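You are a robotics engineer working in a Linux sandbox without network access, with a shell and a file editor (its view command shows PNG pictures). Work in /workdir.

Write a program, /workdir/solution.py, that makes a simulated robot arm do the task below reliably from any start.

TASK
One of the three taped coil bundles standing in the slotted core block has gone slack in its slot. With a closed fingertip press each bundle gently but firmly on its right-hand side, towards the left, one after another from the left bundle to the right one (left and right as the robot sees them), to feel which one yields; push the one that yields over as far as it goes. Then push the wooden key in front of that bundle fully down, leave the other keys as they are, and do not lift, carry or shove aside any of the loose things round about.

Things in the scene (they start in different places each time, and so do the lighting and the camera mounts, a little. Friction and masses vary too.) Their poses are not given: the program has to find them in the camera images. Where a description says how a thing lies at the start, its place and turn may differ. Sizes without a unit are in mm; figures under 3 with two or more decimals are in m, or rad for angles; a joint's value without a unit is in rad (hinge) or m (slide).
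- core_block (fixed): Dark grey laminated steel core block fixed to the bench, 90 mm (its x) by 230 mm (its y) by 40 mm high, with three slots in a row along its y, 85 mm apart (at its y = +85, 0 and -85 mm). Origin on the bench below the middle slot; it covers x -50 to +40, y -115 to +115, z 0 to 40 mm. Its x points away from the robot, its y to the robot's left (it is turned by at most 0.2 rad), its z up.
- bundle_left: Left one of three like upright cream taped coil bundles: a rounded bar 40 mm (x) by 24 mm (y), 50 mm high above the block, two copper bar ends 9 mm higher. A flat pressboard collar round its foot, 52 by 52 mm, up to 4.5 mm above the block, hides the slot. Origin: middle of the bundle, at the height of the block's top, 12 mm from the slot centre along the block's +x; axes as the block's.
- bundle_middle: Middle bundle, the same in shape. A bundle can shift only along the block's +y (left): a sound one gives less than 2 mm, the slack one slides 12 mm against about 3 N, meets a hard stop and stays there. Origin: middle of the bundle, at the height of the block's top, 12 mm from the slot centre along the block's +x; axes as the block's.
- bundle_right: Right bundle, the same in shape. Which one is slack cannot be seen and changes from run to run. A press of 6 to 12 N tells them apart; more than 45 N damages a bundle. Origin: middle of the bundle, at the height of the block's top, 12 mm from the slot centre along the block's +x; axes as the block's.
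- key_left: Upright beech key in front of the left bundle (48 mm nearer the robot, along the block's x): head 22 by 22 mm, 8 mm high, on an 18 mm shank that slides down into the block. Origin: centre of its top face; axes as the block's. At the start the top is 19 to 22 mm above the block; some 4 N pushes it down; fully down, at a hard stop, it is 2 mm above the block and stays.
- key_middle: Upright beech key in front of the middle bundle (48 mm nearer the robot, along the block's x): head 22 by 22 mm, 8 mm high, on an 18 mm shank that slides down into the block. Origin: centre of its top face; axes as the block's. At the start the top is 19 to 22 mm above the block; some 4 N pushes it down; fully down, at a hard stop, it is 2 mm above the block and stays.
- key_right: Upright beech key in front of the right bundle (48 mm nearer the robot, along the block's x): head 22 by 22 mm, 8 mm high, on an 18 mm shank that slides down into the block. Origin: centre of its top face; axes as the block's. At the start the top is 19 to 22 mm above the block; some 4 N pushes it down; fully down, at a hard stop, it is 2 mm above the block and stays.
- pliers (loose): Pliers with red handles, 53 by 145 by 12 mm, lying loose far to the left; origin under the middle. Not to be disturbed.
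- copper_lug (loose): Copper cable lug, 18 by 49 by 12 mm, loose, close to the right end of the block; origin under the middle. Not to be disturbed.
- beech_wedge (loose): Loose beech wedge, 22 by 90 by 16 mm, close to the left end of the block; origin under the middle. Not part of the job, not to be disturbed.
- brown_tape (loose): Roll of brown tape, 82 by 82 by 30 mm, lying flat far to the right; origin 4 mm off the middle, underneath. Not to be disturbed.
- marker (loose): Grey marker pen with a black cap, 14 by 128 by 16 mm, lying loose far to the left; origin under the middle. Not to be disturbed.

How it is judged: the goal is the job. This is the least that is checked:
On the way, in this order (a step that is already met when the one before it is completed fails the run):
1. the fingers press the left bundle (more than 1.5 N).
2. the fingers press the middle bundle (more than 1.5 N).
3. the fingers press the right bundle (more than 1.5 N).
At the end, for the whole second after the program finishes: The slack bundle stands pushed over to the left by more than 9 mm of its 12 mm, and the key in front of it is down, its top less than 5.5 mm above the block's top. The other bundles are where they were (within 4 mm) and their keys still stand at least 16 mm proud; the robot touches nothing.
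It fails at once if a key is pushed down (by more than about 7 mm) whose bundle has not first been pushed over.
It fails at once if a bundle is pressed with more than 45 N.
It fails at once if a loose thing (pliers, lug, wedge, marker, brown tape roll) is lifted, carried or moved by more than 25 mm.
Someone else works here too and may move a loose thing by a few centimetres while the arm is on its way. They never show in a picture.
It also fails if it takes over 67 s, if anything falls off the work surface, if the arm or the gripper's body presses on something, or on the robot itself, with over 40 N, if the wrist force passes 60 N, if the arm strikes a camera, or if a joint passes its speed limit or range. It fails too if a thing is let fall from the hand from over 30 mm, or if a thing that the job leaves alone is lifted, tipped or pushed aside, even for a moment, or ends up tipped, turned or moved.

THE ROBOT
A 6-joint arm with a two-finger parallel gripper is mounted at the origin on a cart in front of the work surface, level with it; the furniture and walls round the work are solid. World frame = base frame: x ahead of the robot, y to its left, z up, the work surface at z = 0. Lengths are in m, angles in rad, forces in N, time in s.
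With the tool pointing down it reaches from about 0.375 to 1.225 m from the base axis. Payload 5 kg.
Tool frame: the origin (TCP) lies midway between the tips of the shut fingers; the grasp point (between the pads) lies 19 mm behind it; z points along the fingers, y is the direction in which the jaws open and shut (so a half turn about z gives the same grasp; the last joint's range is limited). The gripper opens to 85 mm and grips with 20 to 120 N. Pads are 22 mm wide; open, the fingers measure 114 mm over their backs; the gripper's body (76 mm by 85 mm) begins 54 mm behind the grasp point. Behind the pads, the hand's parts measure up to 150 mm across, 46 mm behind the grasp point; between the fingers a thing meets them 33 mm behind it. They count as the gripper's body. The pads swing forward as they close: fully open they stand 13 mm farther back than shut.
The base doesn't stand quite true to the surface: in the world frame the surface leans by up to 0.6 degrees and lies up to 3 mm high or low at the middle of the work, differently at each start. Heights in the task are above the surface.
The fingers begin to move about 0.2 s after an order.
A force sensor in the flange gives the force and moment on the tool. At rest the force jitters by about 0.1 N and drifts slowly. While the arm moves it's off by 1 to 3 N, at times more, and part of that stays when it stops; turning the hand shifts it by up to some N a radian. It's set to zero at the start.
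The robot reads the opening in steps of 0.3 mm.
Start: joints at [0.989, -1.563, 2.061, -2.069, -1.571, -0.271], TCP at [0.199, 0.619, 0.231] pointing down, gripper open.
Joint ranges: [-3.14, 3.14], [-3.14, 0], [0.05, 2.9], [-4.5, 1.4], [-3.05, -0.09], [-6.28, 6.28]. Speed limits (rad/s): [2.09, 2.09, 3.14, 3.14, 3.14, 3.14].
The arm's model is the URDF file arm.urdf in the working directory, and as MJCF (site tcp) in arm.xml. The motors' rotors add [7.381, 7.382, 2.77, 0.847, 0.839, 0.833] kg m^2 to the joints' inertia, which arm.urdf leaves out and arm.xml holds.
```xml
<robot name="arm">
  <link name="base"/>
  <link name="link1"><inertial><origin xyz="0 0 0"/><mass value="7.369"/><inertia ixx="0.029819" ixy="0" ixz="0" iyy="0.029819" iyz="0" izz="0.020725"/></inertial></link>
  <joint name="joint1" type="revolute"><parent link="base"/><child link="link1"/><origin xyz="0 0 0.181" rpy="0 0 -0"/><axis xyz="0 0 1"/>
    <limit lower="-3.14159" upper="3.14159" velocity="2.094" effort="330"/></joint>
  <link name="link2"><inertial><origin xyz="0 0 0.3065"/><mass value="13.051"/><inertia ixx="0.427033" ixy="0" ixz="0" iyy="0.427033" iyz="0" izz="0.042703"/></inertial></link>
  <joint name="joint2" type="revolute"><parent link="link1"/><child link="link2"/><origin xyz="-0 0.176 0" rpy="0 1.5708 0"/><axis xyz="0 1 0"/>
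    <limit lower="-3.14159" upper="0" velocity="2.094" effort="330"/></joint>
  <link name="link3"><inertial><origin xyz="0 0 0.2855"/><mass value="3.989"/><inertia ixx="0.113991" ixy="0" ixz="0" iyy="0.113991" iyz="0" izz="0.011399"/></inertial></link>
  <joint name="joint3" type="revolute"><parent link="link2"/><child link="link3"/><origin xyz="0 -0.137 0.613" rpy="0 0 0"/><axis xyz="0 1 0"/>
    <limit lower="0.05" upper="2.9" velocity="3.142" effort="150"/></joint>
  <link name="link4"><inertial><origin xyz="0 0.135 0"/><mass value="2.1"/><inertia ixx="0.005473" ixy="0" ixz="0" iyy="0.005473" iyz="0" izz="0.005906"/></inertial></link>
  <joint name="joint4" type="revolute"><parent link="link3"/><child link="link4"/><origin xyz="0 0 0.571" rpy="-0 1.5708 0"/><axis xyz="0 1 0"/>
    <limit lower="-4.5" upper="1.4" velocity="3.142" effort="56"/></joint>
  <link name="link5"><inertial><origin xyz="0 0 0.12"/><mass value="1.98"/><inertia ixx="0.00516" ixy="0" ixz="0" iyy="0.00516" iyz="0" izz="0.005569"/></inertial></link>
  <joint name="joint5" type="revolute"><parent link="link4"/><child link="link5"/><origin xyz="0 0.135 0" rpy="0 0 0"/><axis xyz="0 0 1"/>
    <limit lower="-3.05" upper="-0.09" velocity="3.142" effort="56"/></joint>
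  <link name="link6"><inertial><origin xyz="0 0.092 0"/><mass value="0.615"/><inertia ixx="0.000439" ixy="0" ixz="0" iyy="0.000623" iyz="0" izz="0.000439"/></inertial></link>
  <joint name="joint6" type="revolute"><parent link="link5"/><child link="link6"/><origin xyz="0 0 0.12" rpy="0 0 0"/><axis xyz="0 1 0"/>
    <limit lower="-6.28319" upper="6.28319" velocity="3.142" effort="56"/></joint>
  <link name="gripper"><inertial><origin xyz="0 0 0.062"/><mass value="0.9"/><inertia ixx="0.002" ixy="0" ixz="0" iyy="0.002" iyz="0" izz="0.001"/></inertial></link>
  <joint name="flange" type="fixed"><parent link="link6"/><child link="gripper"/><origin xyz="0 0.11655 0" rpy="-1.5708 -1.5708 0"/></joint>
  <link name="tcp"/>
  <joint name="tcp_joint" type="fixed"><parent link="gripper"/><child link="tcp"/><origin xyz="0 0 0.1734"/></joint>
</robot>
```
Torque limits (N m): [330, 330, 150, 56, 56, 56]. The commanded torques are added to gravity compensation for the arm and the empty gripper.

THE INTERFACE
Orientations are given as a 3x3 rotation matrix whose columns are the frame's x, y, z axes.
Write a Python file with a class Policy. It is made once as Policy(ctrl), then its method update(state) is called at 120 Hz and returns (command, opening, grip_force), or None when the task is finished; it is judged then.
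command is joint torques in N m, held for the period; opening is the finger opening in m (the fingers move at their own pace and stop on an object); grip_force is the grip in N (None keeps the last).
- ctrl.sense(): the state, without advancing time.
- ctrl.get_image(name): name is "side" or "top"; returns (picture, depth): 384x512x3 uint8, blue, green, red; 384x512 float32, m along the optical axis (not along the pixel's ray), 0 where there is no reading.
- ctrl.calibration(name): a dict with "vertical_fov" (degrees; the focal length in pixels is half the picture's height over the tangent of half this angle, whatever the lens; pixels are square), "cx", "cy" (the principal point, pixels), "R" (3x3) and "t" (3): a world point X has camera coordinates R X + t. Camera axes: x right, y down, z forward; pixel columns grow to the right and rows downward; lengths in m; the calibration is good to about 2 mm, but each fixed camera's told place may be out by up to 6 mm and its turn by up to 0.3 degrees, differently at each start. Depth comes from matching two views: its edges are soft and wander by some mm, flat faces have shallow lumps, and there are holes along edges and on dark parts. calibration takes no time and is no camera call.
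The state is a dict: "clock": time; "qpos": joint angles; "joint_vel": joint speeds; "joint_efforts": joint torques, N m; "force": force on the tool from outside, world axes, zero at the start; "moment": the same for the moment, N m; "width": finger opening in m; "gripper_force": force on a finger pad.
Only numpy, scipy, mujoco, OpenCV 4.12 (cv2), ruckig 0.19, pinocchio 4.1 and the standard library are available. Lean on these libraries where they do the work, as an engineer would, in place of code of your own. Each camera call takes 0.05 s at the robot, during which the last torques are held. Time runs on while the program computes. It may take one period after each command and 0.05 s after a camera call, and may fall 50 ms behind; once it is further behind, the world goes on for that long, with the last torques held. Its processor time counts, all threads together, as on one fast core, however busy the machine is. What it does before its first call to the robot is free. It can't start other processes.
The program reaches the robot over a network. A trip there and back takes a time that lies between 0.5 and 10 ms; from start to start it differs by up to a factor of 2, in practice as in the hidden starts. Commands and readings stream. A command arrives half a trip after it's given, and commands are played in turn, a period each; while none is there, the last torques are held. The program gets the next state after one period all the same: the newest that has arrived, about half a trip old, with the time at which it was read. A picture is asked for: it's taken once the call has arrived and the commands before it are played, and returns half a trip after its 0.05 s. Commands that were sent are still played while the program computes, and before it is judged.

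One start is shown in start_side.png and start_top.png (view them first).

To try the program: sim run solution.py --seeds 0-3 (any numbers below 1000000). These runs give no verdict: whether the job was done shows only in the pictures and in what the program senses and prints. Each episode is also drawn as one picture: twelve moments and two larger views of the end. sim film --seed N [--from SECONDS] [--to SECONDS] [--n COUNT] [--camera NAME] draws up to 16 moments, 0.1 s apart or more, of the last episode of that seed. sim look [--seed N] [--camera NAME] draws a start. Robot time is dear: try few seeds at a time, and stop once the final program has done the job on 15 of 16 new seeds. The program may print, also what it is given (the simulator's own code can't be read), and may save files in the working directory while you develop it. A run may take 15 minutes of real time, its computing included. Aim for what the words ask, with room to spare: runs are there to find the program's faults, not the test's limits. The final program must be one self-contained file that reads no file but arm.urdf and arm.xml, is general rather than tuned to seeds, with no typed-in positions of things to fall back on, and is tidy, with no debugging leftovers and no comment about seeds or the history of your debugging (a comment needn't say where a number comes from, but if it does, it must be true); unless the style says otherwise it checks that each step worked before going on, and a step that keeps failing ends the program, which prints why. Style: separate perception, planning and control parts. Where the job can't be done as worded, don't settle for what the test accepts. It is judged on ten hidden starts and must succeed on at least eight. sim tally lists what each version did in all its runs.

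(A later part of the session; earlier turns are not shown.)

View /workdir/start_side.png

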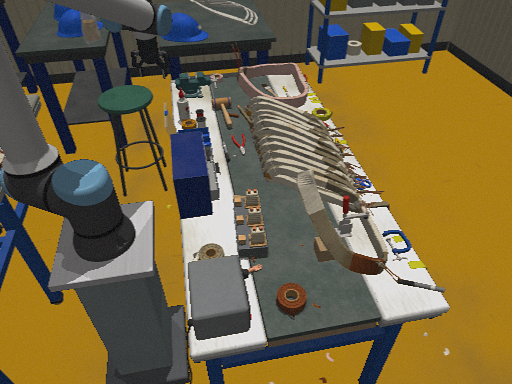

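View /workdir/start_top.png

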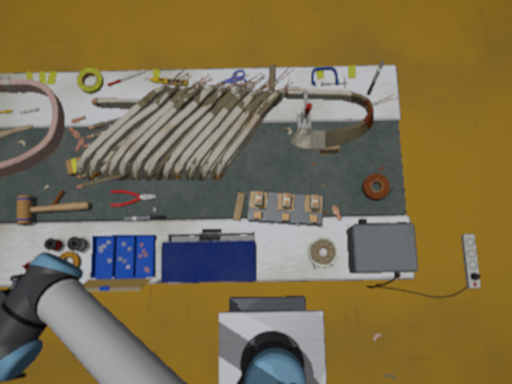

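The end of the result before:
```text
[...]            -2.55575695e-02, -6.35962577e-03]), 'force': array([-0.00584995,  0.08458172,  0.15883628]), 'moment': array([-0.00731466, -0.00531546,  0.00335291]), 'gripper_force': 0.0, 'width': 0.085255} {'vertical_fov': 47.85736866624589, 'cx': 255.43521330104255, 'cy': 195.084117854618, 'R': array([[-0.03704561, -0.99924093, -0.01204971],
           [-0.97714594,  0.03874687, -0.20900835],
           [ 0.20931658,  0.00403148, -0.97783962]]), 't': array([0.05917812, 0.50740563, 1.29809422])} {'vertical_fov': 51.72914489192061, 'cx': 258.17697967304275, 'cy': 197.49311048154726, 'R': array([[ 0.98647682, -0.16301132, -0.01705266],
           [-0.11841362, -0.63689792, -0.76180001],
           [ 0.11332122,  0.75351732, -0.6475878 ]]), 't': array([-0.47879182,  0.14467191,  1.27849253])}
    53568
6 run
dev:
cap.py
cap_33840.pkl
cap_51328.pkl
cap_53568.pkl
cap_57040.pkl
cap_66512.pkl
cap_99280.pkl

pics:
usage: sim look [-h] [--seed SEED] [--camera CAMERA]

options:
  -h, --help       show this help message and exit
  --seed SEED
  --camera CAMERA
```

```bash
cd /workdir; cat > dev/view.py <<'E'
import numpy as np, pickle, cv2, glob
def cloud(dep,c):
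    f=192/np.tan(np.radians(c['vertical_fov'])/2)
    v,u=np.mgrid[:384,:512]
    P=np.stack([(u-c['cx'])/f*dep,(v-c['cy'])/f*dep,dep],-1)
    return (P-c['t'])@c['R']
rows=[];rows2=[]
for fn in sorted(glob.glob('dev/cap_*.pkl')):
    d=pickle.load(open(fn,'rb'))
    for n,box,R in (('top',(210,160,360,250),rows),('side',(190,170,340,290),rows2)):
        im,dep=d[n][0]
        X=cloud(dep,d[n+'_cal'])
        z=cv2.applyColorMap(np.clip((X[...,2]+0.01)/0.13*255,0,255).astype(np.uint8),cv2.COLORMAP_TURBO); z[dep==0]=0
        x0,y0,x1,y1=box
        R.append(np.hstack([cv2.resize(a[y0:y1,x0:x1],None,fx=5,fy=5,interpolation=cv2.INTER_NEAREST) for a in (im,z)]))
        m=(dep>0)&(d[n][1][1]>0)
        print(n,np.median(abs(dep-d[n][1][1])[m]),np.mean(abs(im.astype(float)-d[n][1][0])))
cv2.imwrite('dev/a.png',np.vstack(rows[:3]));cv2.imwrite('dev/a2.png',np.vstack(rows[3:]));cv2.imwrite('dev/b.png',np.vstack(rows2[:2]))
E
python3 dev/view.py
```

View /workdir/dev/a.png

View /workdir/dev/a2.png

View /workdir/dev/b.png

```text
top 0.0041954517 0.8997717963324653
side 0.005063057 3.0406867133246527
top 0.004221678 0.8848724365234375
side 0.0050587654 3.109530978732639
top 0.00428015 0.9101511637369791
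side 0.004906833 3.1895022922092013
top 0.004203558 0.907867431640625
side 0.0050275326 3.2678392198350696
top 0.004088044 0.8948872884114584
side 0.0049820542 3.130374484592014
top 0.004037142 0.9220869276258681
side 0.004959464 3.106714884440104
```

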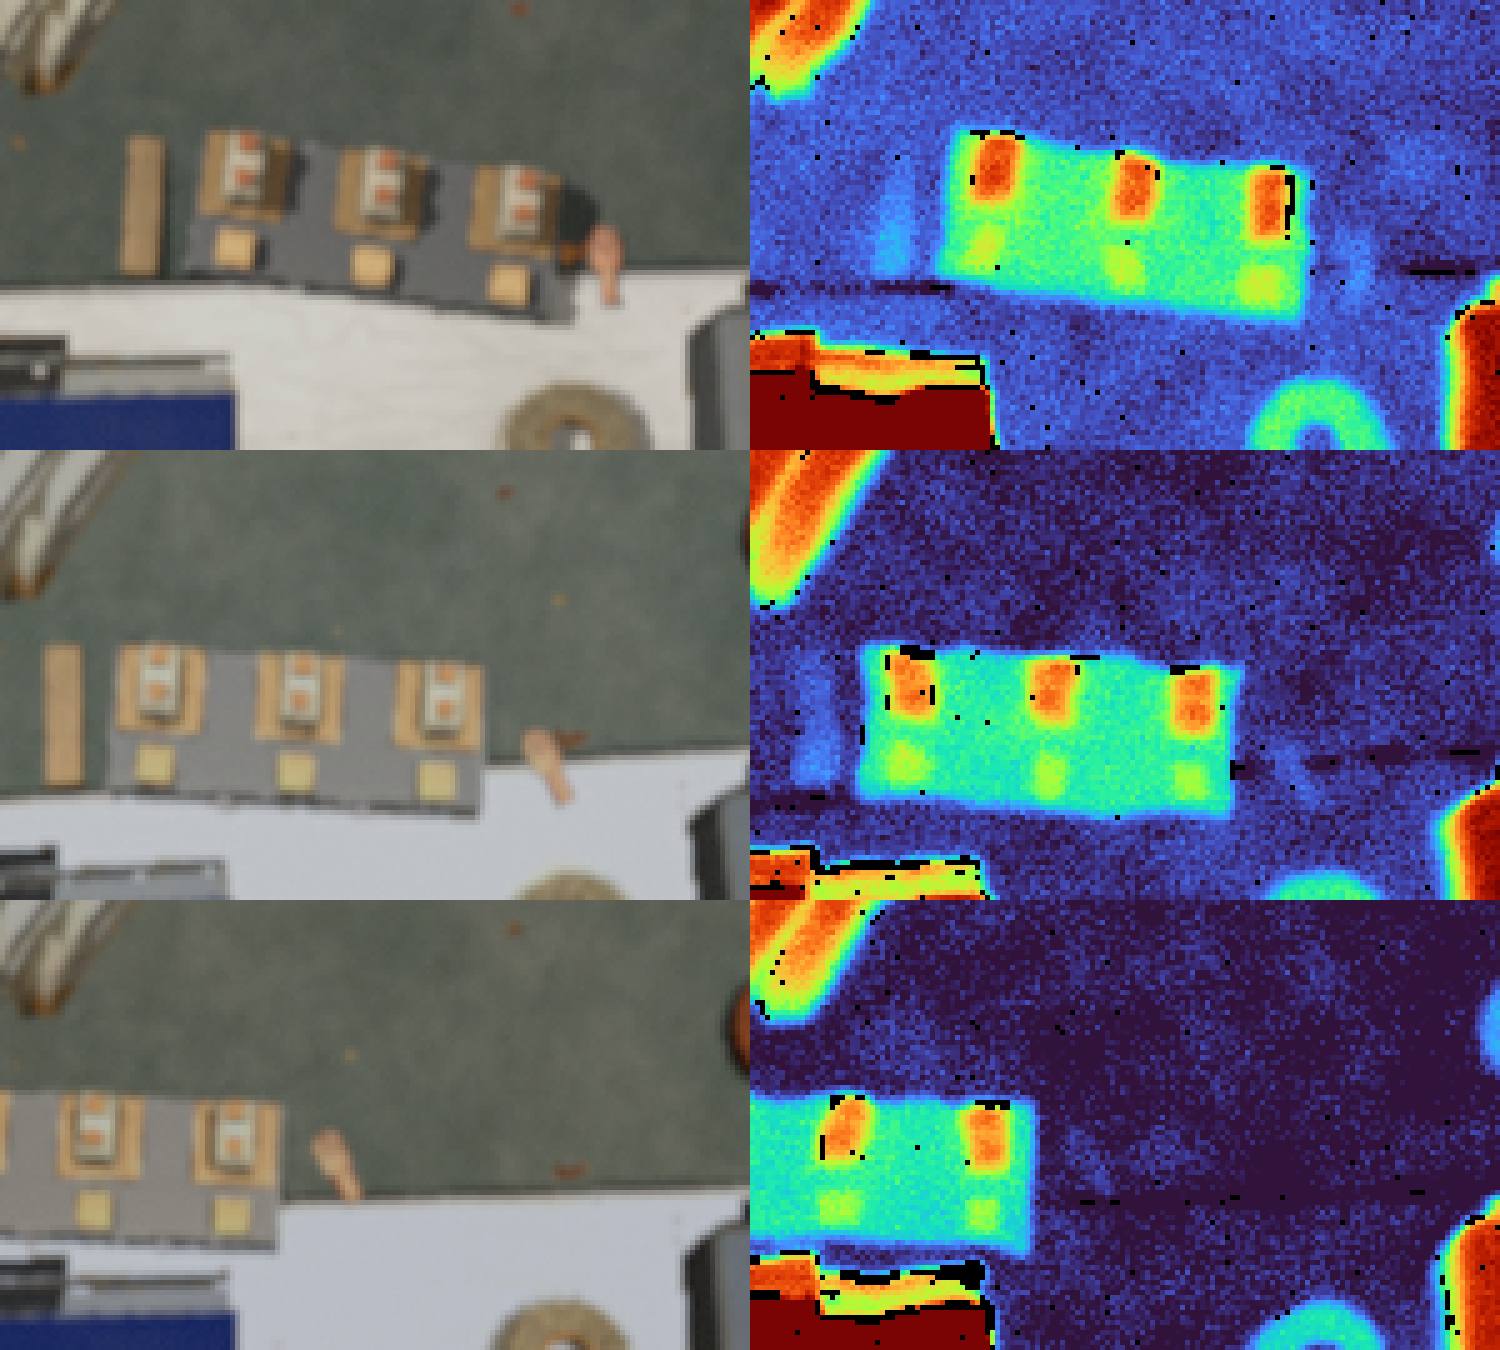

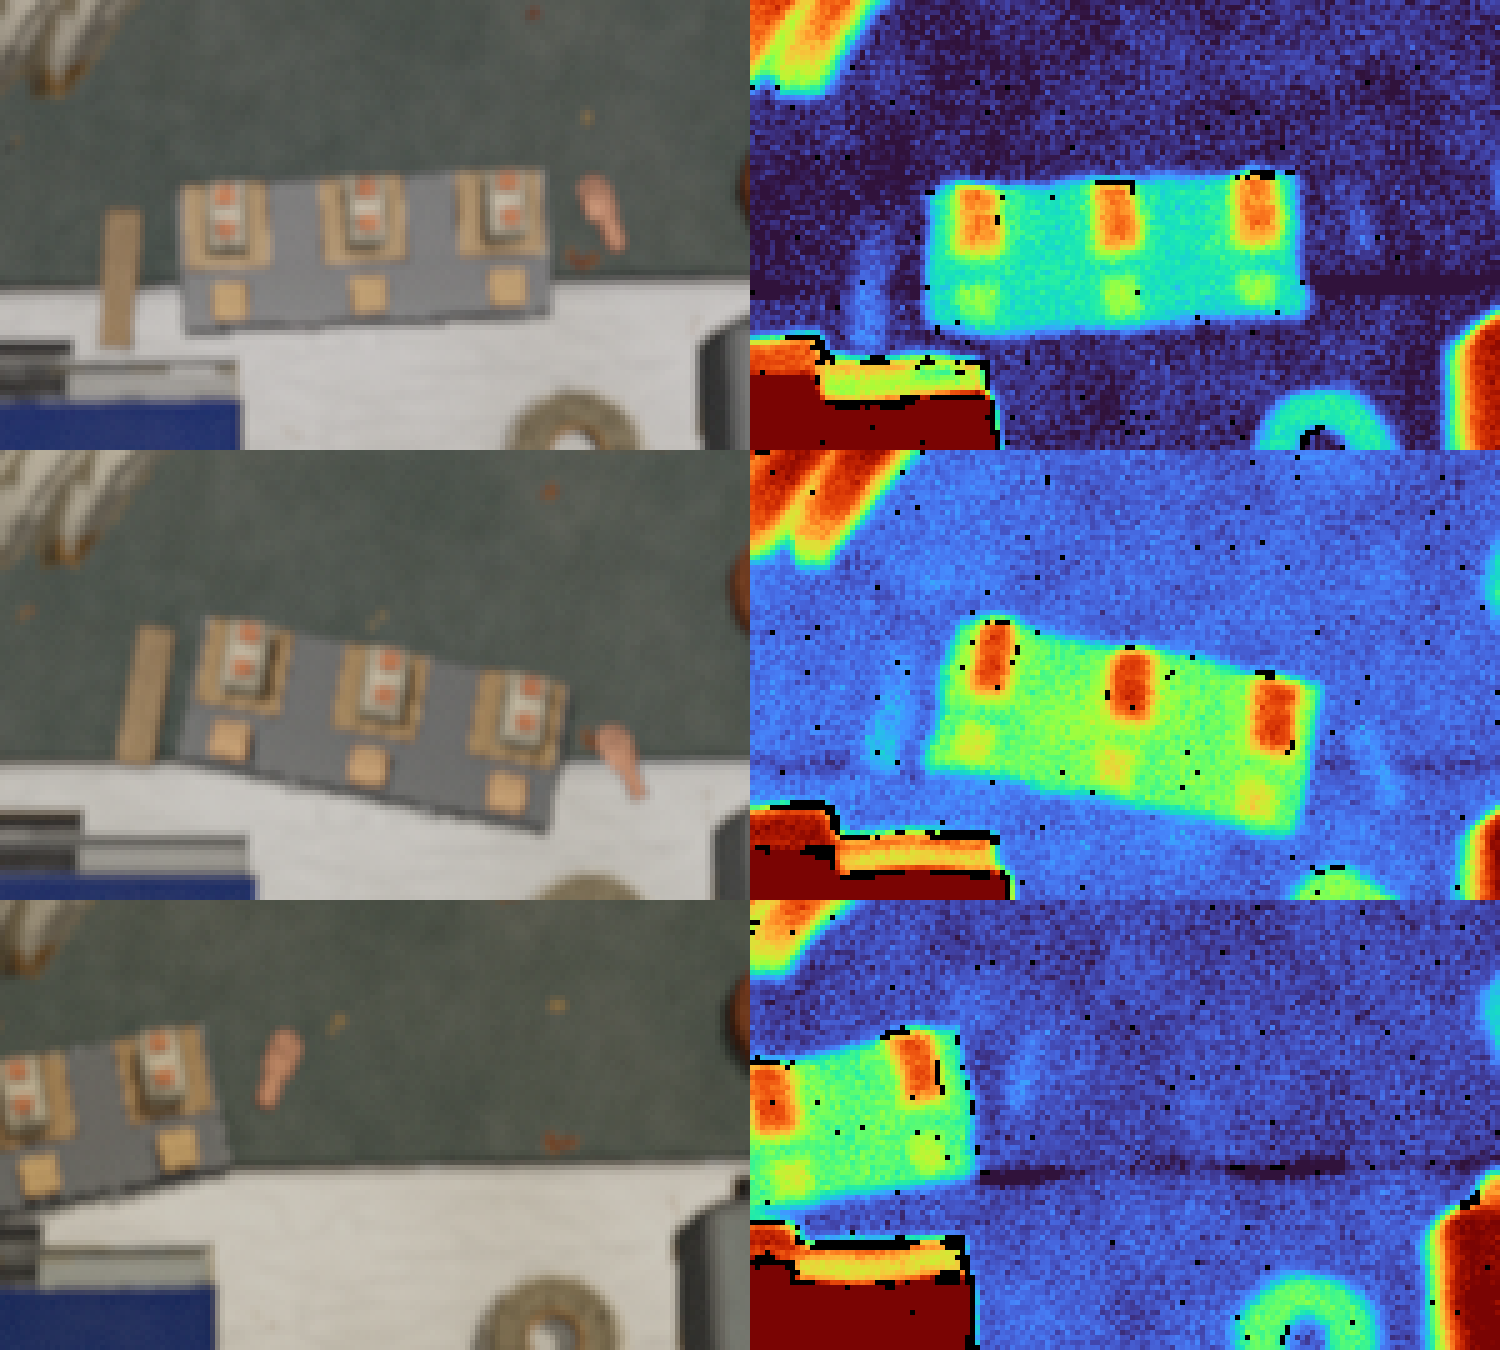

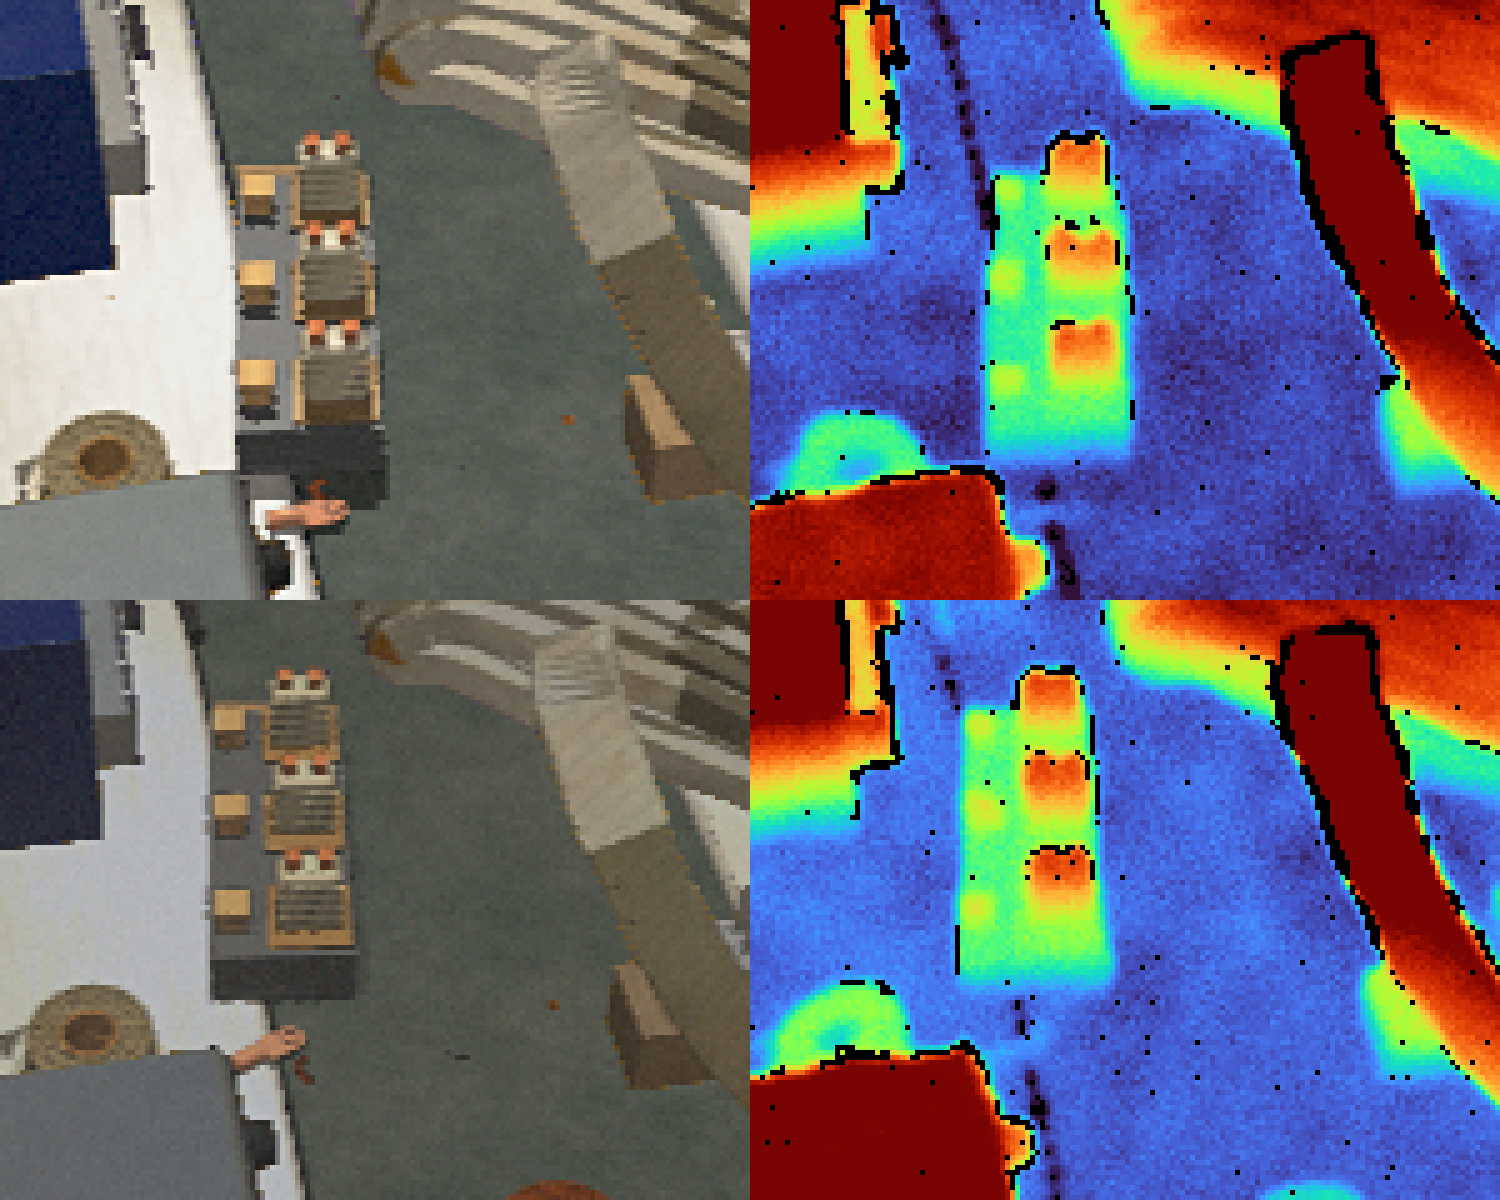

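```bash
cd /workdir; cat > dev/hm.py <<'E'
import numpy as np, pickle, cv2, glob
import matplotlib; matplotlib.use('Agg')
import matplotlib.pyplot as plt
def cloud(dep,c):
    f=192/np.tan(np.radians(c['vertical_fov'])/2)
    v,u=np.mgrid[:384,:512]
    P=np.stack([(u-c['cx'])/f*dep,(v-c['cy'])/f*dep,dep],-1)
    return (P-c['t'])@c['R']
fig,ax=plt.subplots(2,1,figsize=(16,16))
d=pickle.load(open('dev/cap_53568.pkl','rb'))
for a,n in zip(ax,('top','side')):
    D=np.array([x[1] for x in d[n]]); dep=np.where((D>0).all(0),D.mean(0),0)
    X=cloud(dep,d[n+'_cal'])[dep>0]
    X=X[(X[:,2]>-.03)&(X[:,2]<.5)]; X=X[np.argsort(X[:,2])]
    s=a.scatter(X[:,1],X[:,0],c=X[:,2],s=5,cmap='nipy_spectral',vmin=-.01,vmax=.3);a.set_xlim(.8,-.5);a.set_ylim(.1,.9);a.set_aspect(1);plt.colorbar(s);a.grid()
    print(-d[n+'_cal']['R'].T@d[n+'_cal']['t'])
plt.tight_layout();plt.savefig('dev/a.png',dpi=90)
E
python3 dev/hm.py
```

View /workdir/dev/a.png

```text
Traceback (most recent call last):
  File "/workdir/dev/hm.py", line 2, in <module>
    import matplotlib; matplotlib.use('Agg')
    ^^^^^^^^^^^^^^^^^
ModuleNotFoundError: No module named 'matplotlib'
```

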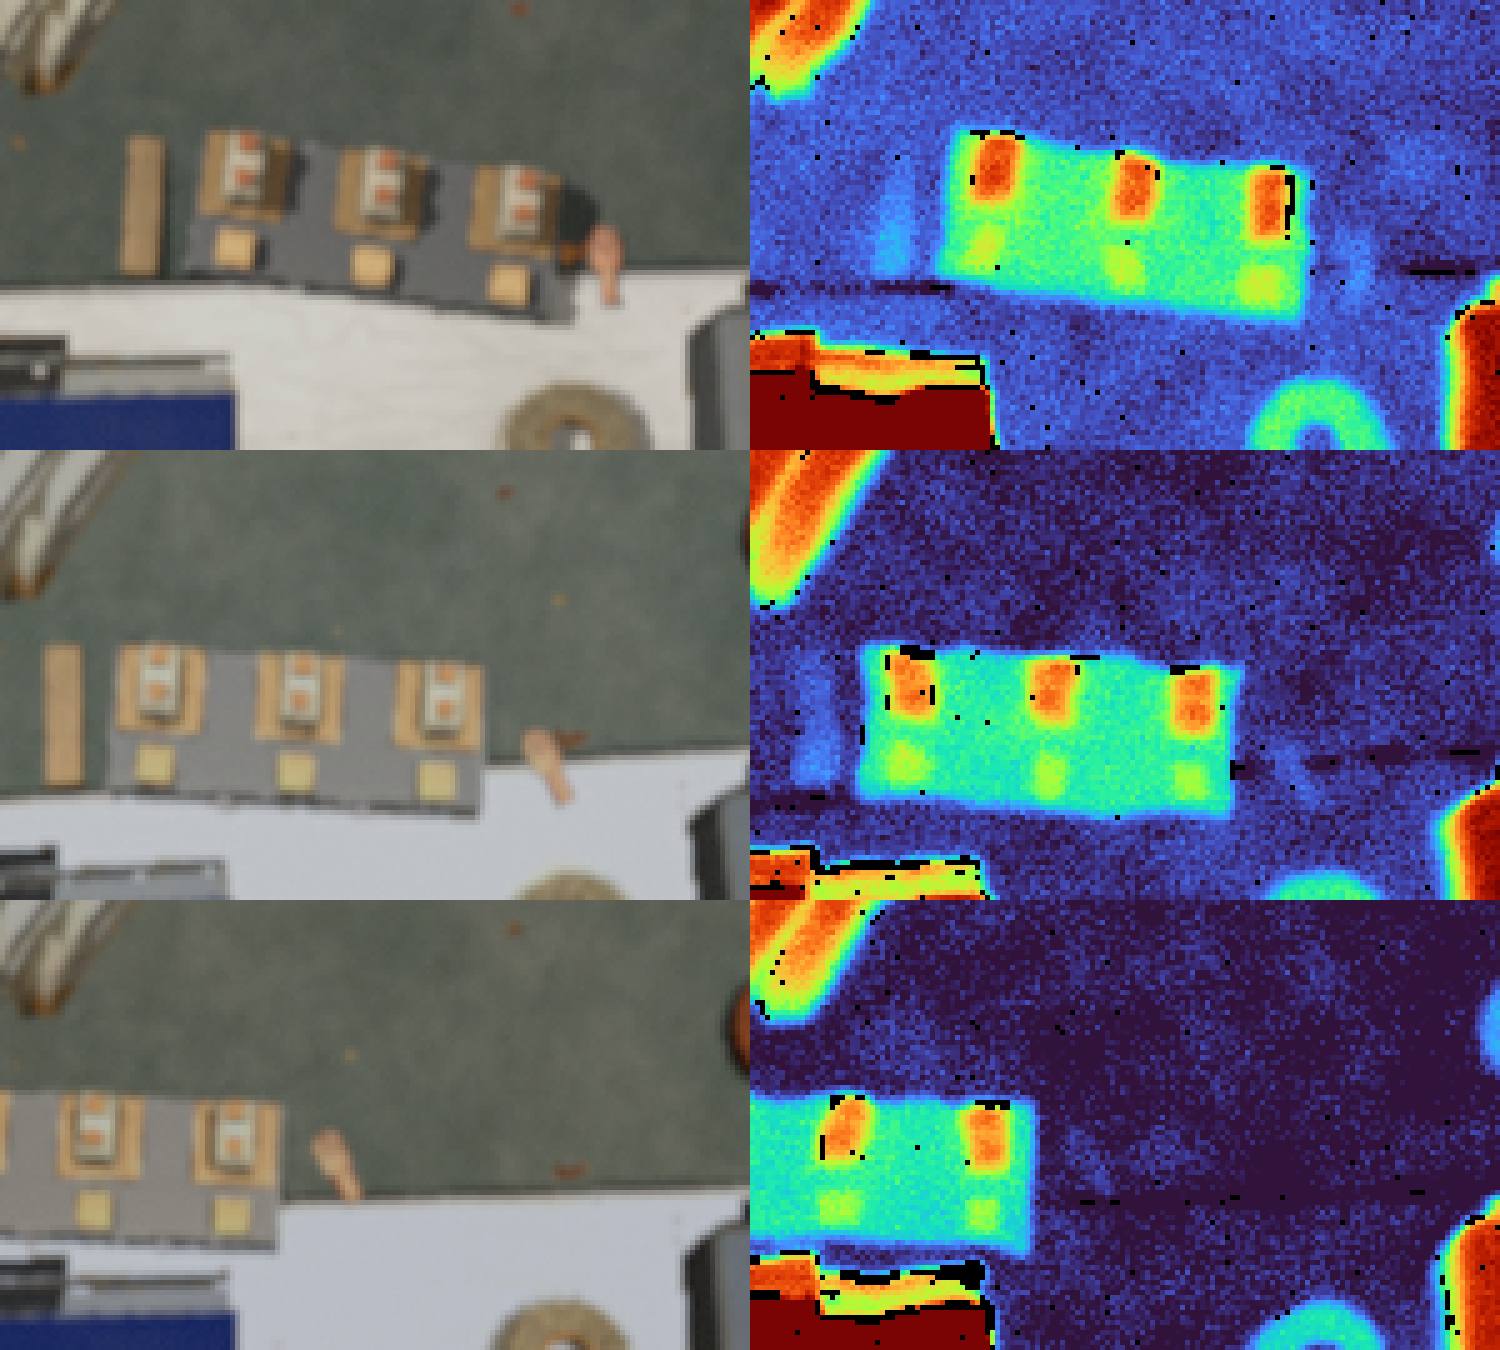

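```bash
cd /workdir; cat > dev/perc.py <<'E'
import numpy as np, pickle, cv2, glob, time
from scipy.optimize import least_squares
from scipy import ndimage
SLOT_Y=(0.085,0,-0.085)
def rot_z(a):
    c,s=np.cos(a),np.sin(a); return np.array([[c,-s,0],[s,c,0],[0,0,1.]])
def cloud(D,c):
    D=np.array(D); n=(D>0).sum(0); dep=D.sum(0)/np.maximum(n,1)
    f=192/np.tan(np.radians(c['vertical_fov'])/2)
    v,u=np.nonzero(n==len(D)); z=dep[v,u]
    P=np.stack([(u-c['cx'])/f*z,(v-c['cy'])/f*z,z],-1)
    return (P-c['t'])@c['R']
BOXES=[((-0.005,0,0.02),(0.045,0.115,0.02))]
for y in SLOT_Y:
    BOXES+=[((0.012,y,0.066),(0.02,0.012,0.026)),((0.012,y,0.042),(0.026,0.026,0.0025)),((-0.036,y,0.050),(0.011,0.011,0.0105))]
C=np.array([b[0] for b in BOXES]);H=np.array([b[1] for b in BOXES])
def sdf(p):
    q=np.abs(p[:,None]-C)-H
    d=np.linalg.norm(np.maximum(q,0),axis=2)+np.minimum(q.max(2),0)
    return np.minimum(d.min(1),p[:,2])
def model_h(p):
    inside=(np.abs(p[...,None,:2]-C[:,:2])<=H[:,:2]).all(-1)
    return (inside*(C[:,2]+H[:,2])).max(-1)
CELL=0.004;LO=np.array([0.2,-0.7]);SH=(200,350)
def hmap(X):
    X=X[X[:,2]>-0.05]
    ij=np.round((X[:,:2]-LO)/CELL).astype(int); ok=((ij>=0)&(ij<SH)).all(1)
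    h=np.full(SH,-1,np.float32); np.maximum.at(h,tuple(ij[ok].T),X[ok,2])
    return h
def coarse(X):
    h=hmap(X)
    idx=ndimage.distance_transform_edt(h<-.5,return_distances=False,return_indices=True)
    h=np.clip(h[tuple(idx)],0,0.11)
    g=np.stack(np.mgrid[-16:17,-33:34],-1)*CELL
    res=[]
    for a in np.arange(-.24,.241,.04):
        T=model_h(g@rot_z(a)[:2,:2]).astype(np.float32)
        s=cv2.matchTemplate(h,T,cv2.TM_CCOEFF_NORMED)
        i,j=np.unravel_index(s.argmax(),s.shape)
        s2=s.copy();s2[max(i-10,0):i+10,max(j-30,0):j+30]=0
        res.append((s[i,j],*(LO+CELL*np.array([i+16,j+33])),a,s2.max()))
    return max(res)
def refine(X,p):
    for _ in range(2):
        L=(X-p[:3])@rot_z(p[3])
        m=(abs(L[:,0]+.005)<.053)&(abs(L[:,1])<.123)&(L[:,2]>0.012)&(L[:,2]<.115)
        Y=X[m]
        r=least_squares(lambda p:sdf((Y-p[:3])@rot_z(p[3])),p,loss='soft_l1',f_scale=.003,x_scale=[1,1,1,10],diff_step=None,xtol=1e-4,ftol=1e-4)
        p=r.x
    return p,np.median(abs(r.fun)),len(Y)
if __name__=='__main__':
  np.set_printoptions(precision=4,suppress=True)
  ims=[]
  for fn in sorted(glob.glob('dev/cap_*.pkl')):
    d=pickle.load(open(fn,'rb'));t=time.time()
    Xs={n:cloud([x[1] for x in d[n]],d[n+'_cal']) for n in('top','side')}
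    c=coarse(Xs['top']);print(fn,np.array(c))
    for n in Xs:
        p,e,k=refine(Xs[n],np.array([c[1],c[2],0,c[3]]));print('  ',n,p,round(e,4),k,time.time()-t)
    h=np.maximum(hmap(Xs['top']),hmap(Xs['side']))
    ims.append(h)
  h=ims[3];v=cv2.applyColorMap(np.clip(h/.3*255,0,255).astype(np.uint8),cv2.COLORMAP_TURBO);v[h<-.5]=0
  v=cv2.resize(v[::-1,::-1],None,fx=4,fy=4,interpolation=0);cv2.imwrite('dev/a.png',v)
  for y in (0.1,0.2,-0.05,-0.3): print(y,[(round(LO[0]+i*CELL,3),round(float(h[i,int((y-LO[1])/CELL)]),3)) for i in range(10,130,3)])
  for n in Xs: print(-d[n+'_cal']['R'].T@d[n+'_cal']['t'])
E
python3 dev/perc.py
```

View /workdir/dev/a.png

```text
dev/cap_33840.pkl [ 0.9278  0.48   -0.048  -0.16    0.5432]
   top [ 0.4783 -0.0486  0.0013 -0.1625] 0.0016 2204 0.8135018348693848
   side [ 0.4786 -0.0436 -0.0001 -0.1686] 0.0015 1580 0.9082427024841309
dev/cap_51328.pkl [ 0.9318  0.464  -0.004  -0.12    0.5585]
   top [ 0.4649 -0.0054 -0.0036 -0.1377] 0.0015 2244 0.21073579788208008
   side [ 0.469  -0.01    0.0056 -0.1355] 0.0014 1559 0.3418312072753906
dev/cap_53568.pkl [ 0.9179  0.468   0.124  -0.08    0.5425]
   top [ 0.4659  0.1241 -0.0059 -0.0602] 0.0016 2141 0.32273316383361816
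   side [ 0.465   0.1221  0.0051 -0.102 ] 0.0017 1205 0.39769792556762695
dev/cap_57040.pkl [ 0.9342  0.46   -0.04    0.      0.5558]
   top [ 0.4614 -0.0412 -0.0059  0.0235] 0.0016 2184 0.18365097045898438
   side [ 0.4666 -0.0354 -0.006   0.0329] 0.0014 1629 0.3075251579284668
dev/cap_66512.pkl [ 0.9187  0.468  -0.036  -0.2     0.5276]
   top [ 0.4659 -0.0347  0.0074 -0.1973] 0.0016 2303 0.2593421936035156
   side [ 0.4631 -0.0287 -0.002  -0.1966] 0.0014 1573 0.3744394779205322
dev/cap_99280.pkl [0.9058 0.464  0.16   0.16   0.5294]
   top [0.4616 0.1603 0.0029 0.168 ] 0.0017 2275 0.20815420150756836
   side [ 0.4714  0.1524 -0.002   0.1688] 0.0016 1313 0.30840516090393066
0.1 [(np.float64(0.24), -1.0), (np.float64(0.252), 0.169), (np.float64(0.264), 0.17), (np.float64(0.276), 0.17), (np.float64(0.288), 0.171), (np.float64(0.3), 0.172), (np.float64(0.312), 0.171), (np.float64(0.324), 0.17), (np.float64(0.336), 0.171), (np.float64(0.348), -1.0), (np.float64(0.36), -1.0), (np.float64(0.372), 0.058), (np.float64(0.384), 0.072), (np.float64(0.396), 0.009), (np.float64(0.408), -0.006), (np.float64(0.42), -0.007), (np.float64(0.432), -0.006), (np.float64(0.444), 0.016), (np.float64(0.456), -0.003), (np.float64(0.468), -0.007), (np.float64(0.48), -0.003), (np.float64(0.492), -0.003), (np.float64(0.504), -0.008), (np.float64(0.516), -0.011), (np.float64(0.528), -0.007), (np.float64(0.54), -0.008), (np.float64(0.552), -0.002), (np.float64(0.564), -0.004), (np.float64(0.576), -0.006), (np.float64(0.588), -0.006), (np.float64(0.6), -0.004), (np.float64(0.612), -0.005), (np.float64(0.624), 0.097), (np.float64(0.636), 0.106), (np.float64(0.648), 0.105), (np.float64(0.66), 0.104), (np.float64(0.672), 0.092), (np.float64(0.684), 0.105), (np.float64(0.696), 0.112), (np.float64(0.708), 0.108)]
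0.2 [(np.float64(0.24), -1.0), (np.float64(0.252), 0.169), (np.float64(0.264), 0.169), (np.float64(0.276), 0.17), (np.float64(0.288), 0.172), (np.float64(0.3), 0.17), (np.float64(0.312), 0.172), (np.float64(0.324), 0.172), (np.float64(0.336), 0.172), (np.float64(0.348), 0.167), (np.float64(0.36), -1.0), (np.float64(0.372), -1.0), (np.float64(0.384), 0.087), (np.float64(0.396), -1.0), (np.float64(0.408), -0.007), (np.float64(0.42), -0.005), (np.float64(0.432), -0.007), (np.float64(0.444), -0.017), (np.float64(0.456), -0.009), (np.float64(0.468), -0.007), (np.float64(0.48), -0.007), (np.float64(0.492), -0.006), (np.float64(0.504), -0.006), (np.float64(0.516), -0.005), (np.float64(0.528), -0.005), (np.float64(0.54), -0.006), (np.float64(0.552), -0.005), (np.float64(0.564), 0.06), (np.float64(0.576), 0.079), (np.float64(0.588), 0.083), (np.float64(0.6), 0.101), (np.float64(0.612), 0.114), (np.float64(0.624), 0.114), (np.float64(0.636), 0.115), (np.float64(0.648), 0.127), (np.float64(0.66), 0.126), (np.float64(0.672), 0.122), (np.float64(0.684), 0.133), (np.float64(0.696), 0.133), (np.float64(0.708), 0.13)]
-0.05 [(np.float64(0.24), -1.0), (np.float64(0.252), -0.005), (np.float64(0.264), -0.007), (np.float64(0.276), -0.006), (np.float64(0.288), -0.007), (np.float64(0.3), -0.006), (np.float64(0.312), -0.005), (np.float64(0.324), -0.006), (np.float64(0.336), -0.005), (np.float64(0.348), -0.007), (np.float64(0.36), -0.007), (np.float64(0.372), -0.006), (np.float64(0.384), -0.008), (np.float64(0.396), -0.004), (np.float64(0.408), 0.019), (np.float64(0.42), 0.044), (np.float64(0.432), 0.049), (np.float64(0.444), 0.04), (np.float64(0.456), 0.069), (np.float64(0.468), 0.073), (np.float64(0.48), 0.059), (np.float64(0.492), 0.04), (np.float64(0.504), 0.032), (np.float64(0.516), -0.005), (np.float64(0.528), -0.004), (np.float64(0.54), -0.004), (np.float64(0.552), -0.004), (np.float64(0.564), -0.002), (np.float64(0.576), -0.004), (np.float64(0.588), -0.005), (np.float64(0.6), -0.004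), (np.float64(0.612), -0.005), (np.float64(0.624), -0.003), (np.float64(0.636), -0.003), (np.float64(0.648), -0.003), (np.float64(0.66), -0.005), (np.float64(0.672), -0.004), (np.float64(0.684), -0.002), (np.float64(0.696), -0.0), (np.float64(0.708), 0.001)]
-0.3 [(np.float64(0.24), -1.0), (np.float64(0.252), 0.003), (np.float64(0.264), 0.11), (np.float64(0.276), 0.112), (np.float64(0.288), 0.112), (np.float64(0.3), 0.113), (np.float64(0.312), 0.111), (np.float64(0.324), 0.112), (np.float64(0.336), 0.113), (np.float64(0.348), 0.115), (np.float64(0.36), 0.114), (np.float64(0.372), 0.116), (np.float64(0.384), 0.112), (np.float64(0.396), 0.11), (np.float64(0.408), 0.088), (np.float64(0.42), -1.0), (np.float64(0.432), -0.004), (np.float64(0.444), -0.009), (np.float64(0.456), -0.004), (np.float64(0.468), 0.022), (np.float64(0.48), 0.023), (np.float64(0.492), 0.022), (np.float64(0.504), 0.025), (np.float64(0.516), 0.026), (np.float64(0.528), 0.022), (np.float64(0.54), -0.006), (np.float64(0.552), -0.001), (np.float64(0.564), -0.0), (np.float64(0.576), -0.002), (np.float64(0.588), -0.003), (np.float64(0.6), -0.002), (np.float64(0.612), -0.005), (np.float64(0.624), -0.001), (np.float64(0.636), -0.004), (np.float64(0.648), -0.003), (np.float64(0.66), -0.004), (np.float64(0.672), -0.006), (np.float64(0.684), -0.005), (np.float64(0.696), 0.086), (np.float64(0.708), 0.098)]
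[0.2606 0.0484 1.3522]
[ 0.3413 -0.9305  0.9552]
```

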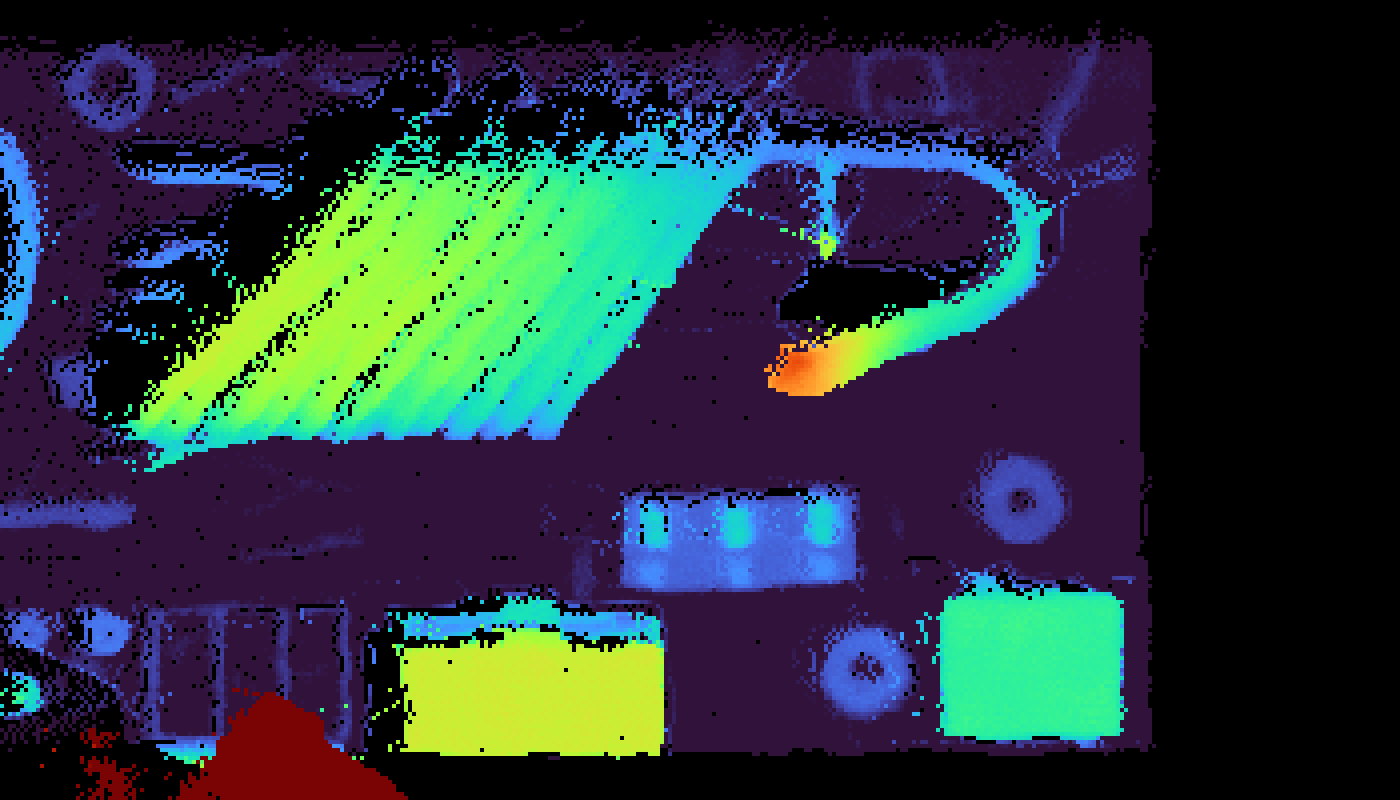

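```bash
cd /workdir; cat > dev/cl.py <<'E'
from perc import *
rows=[]
for fn in ['dev/cap_53568.pkl','dev/cap_99280.pkl']:
    d=pickle.load(open(fn,'rb'));r=[]
    for n in ('top','side'):
        X=cloud([x[1] for x in d[n]],d[n+'_cal'])
        im=np.zeros((600,700,3),np.uint8)
        for x in np.arange(.3,.6,.02): cv2.line(im,(int((x-.3)*2500),0),(int((x-.3)*2500),600),(50,50,50)); cv2.putText(im,'%.2f'%x,(int((x-.3)*2500),12),0,.35,(255,255,255))
        for z in np.arange(0,.22,.02): cv2.line(im,(0,int(570-z*2500)),(700,int(570-z*2500)),(50,50,50)); cv2.putText(im,'%.2f'%z,(0,int(570-z*2500)),0,.35,(255,255,255))
        for p in X[(X[:,1]>0.0)&(X[:,1]<.3)]:
            cv2.circle(im,(int((p[0]-.3)*2500),int(570-p[2]*2500)),1,(0,255,255) if .14<p[1]<.22 else (255,128,0),-1)
        r.append(im)
    rows.append(np.hstack(r))
cv2.imwrite('dev/a.png',np.vstack(rows))
d=pickle.load(open('dev/cap_99280.pkl','rb'))
cv2.imwrite('dev/b.png',np.hstack([cv2.resize(d['side'][0][0][110:250,160:300],None,fx=5,fy=5,interpolation=2),cv2.resize(d['top'][0][0][160:300,140:280],None,fx=5,fy=5,interpolation=2)]))
E
PYTHONPATH=dev python3 dev/cl.py; sim look --seed 7; sim film --help
```

View /workdir/dev/a.png

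View /workdir/dev/b.png

```text
picture: /workdir/pics/look_1.png
usage: sim film [-h] [--seed SEED] [--from START] [--to STOP] [--n N]
                [--camera CAMERA]

options:
  -h, --help       show this help message and exit
  --seed SEED
  --from START
  --to STOP
  --n N
  --camera CAMERA
Traceback (most recent call last):
  File "/workdir/dev/cl.py", line 1, in <module>
    from perc import *
  File "/workdir/dev/perc.py", line 1, in <module>
    import numpy as np, pickle, cv2, glob, time
ModuleNotFoundError: No module named 'cv2'
```

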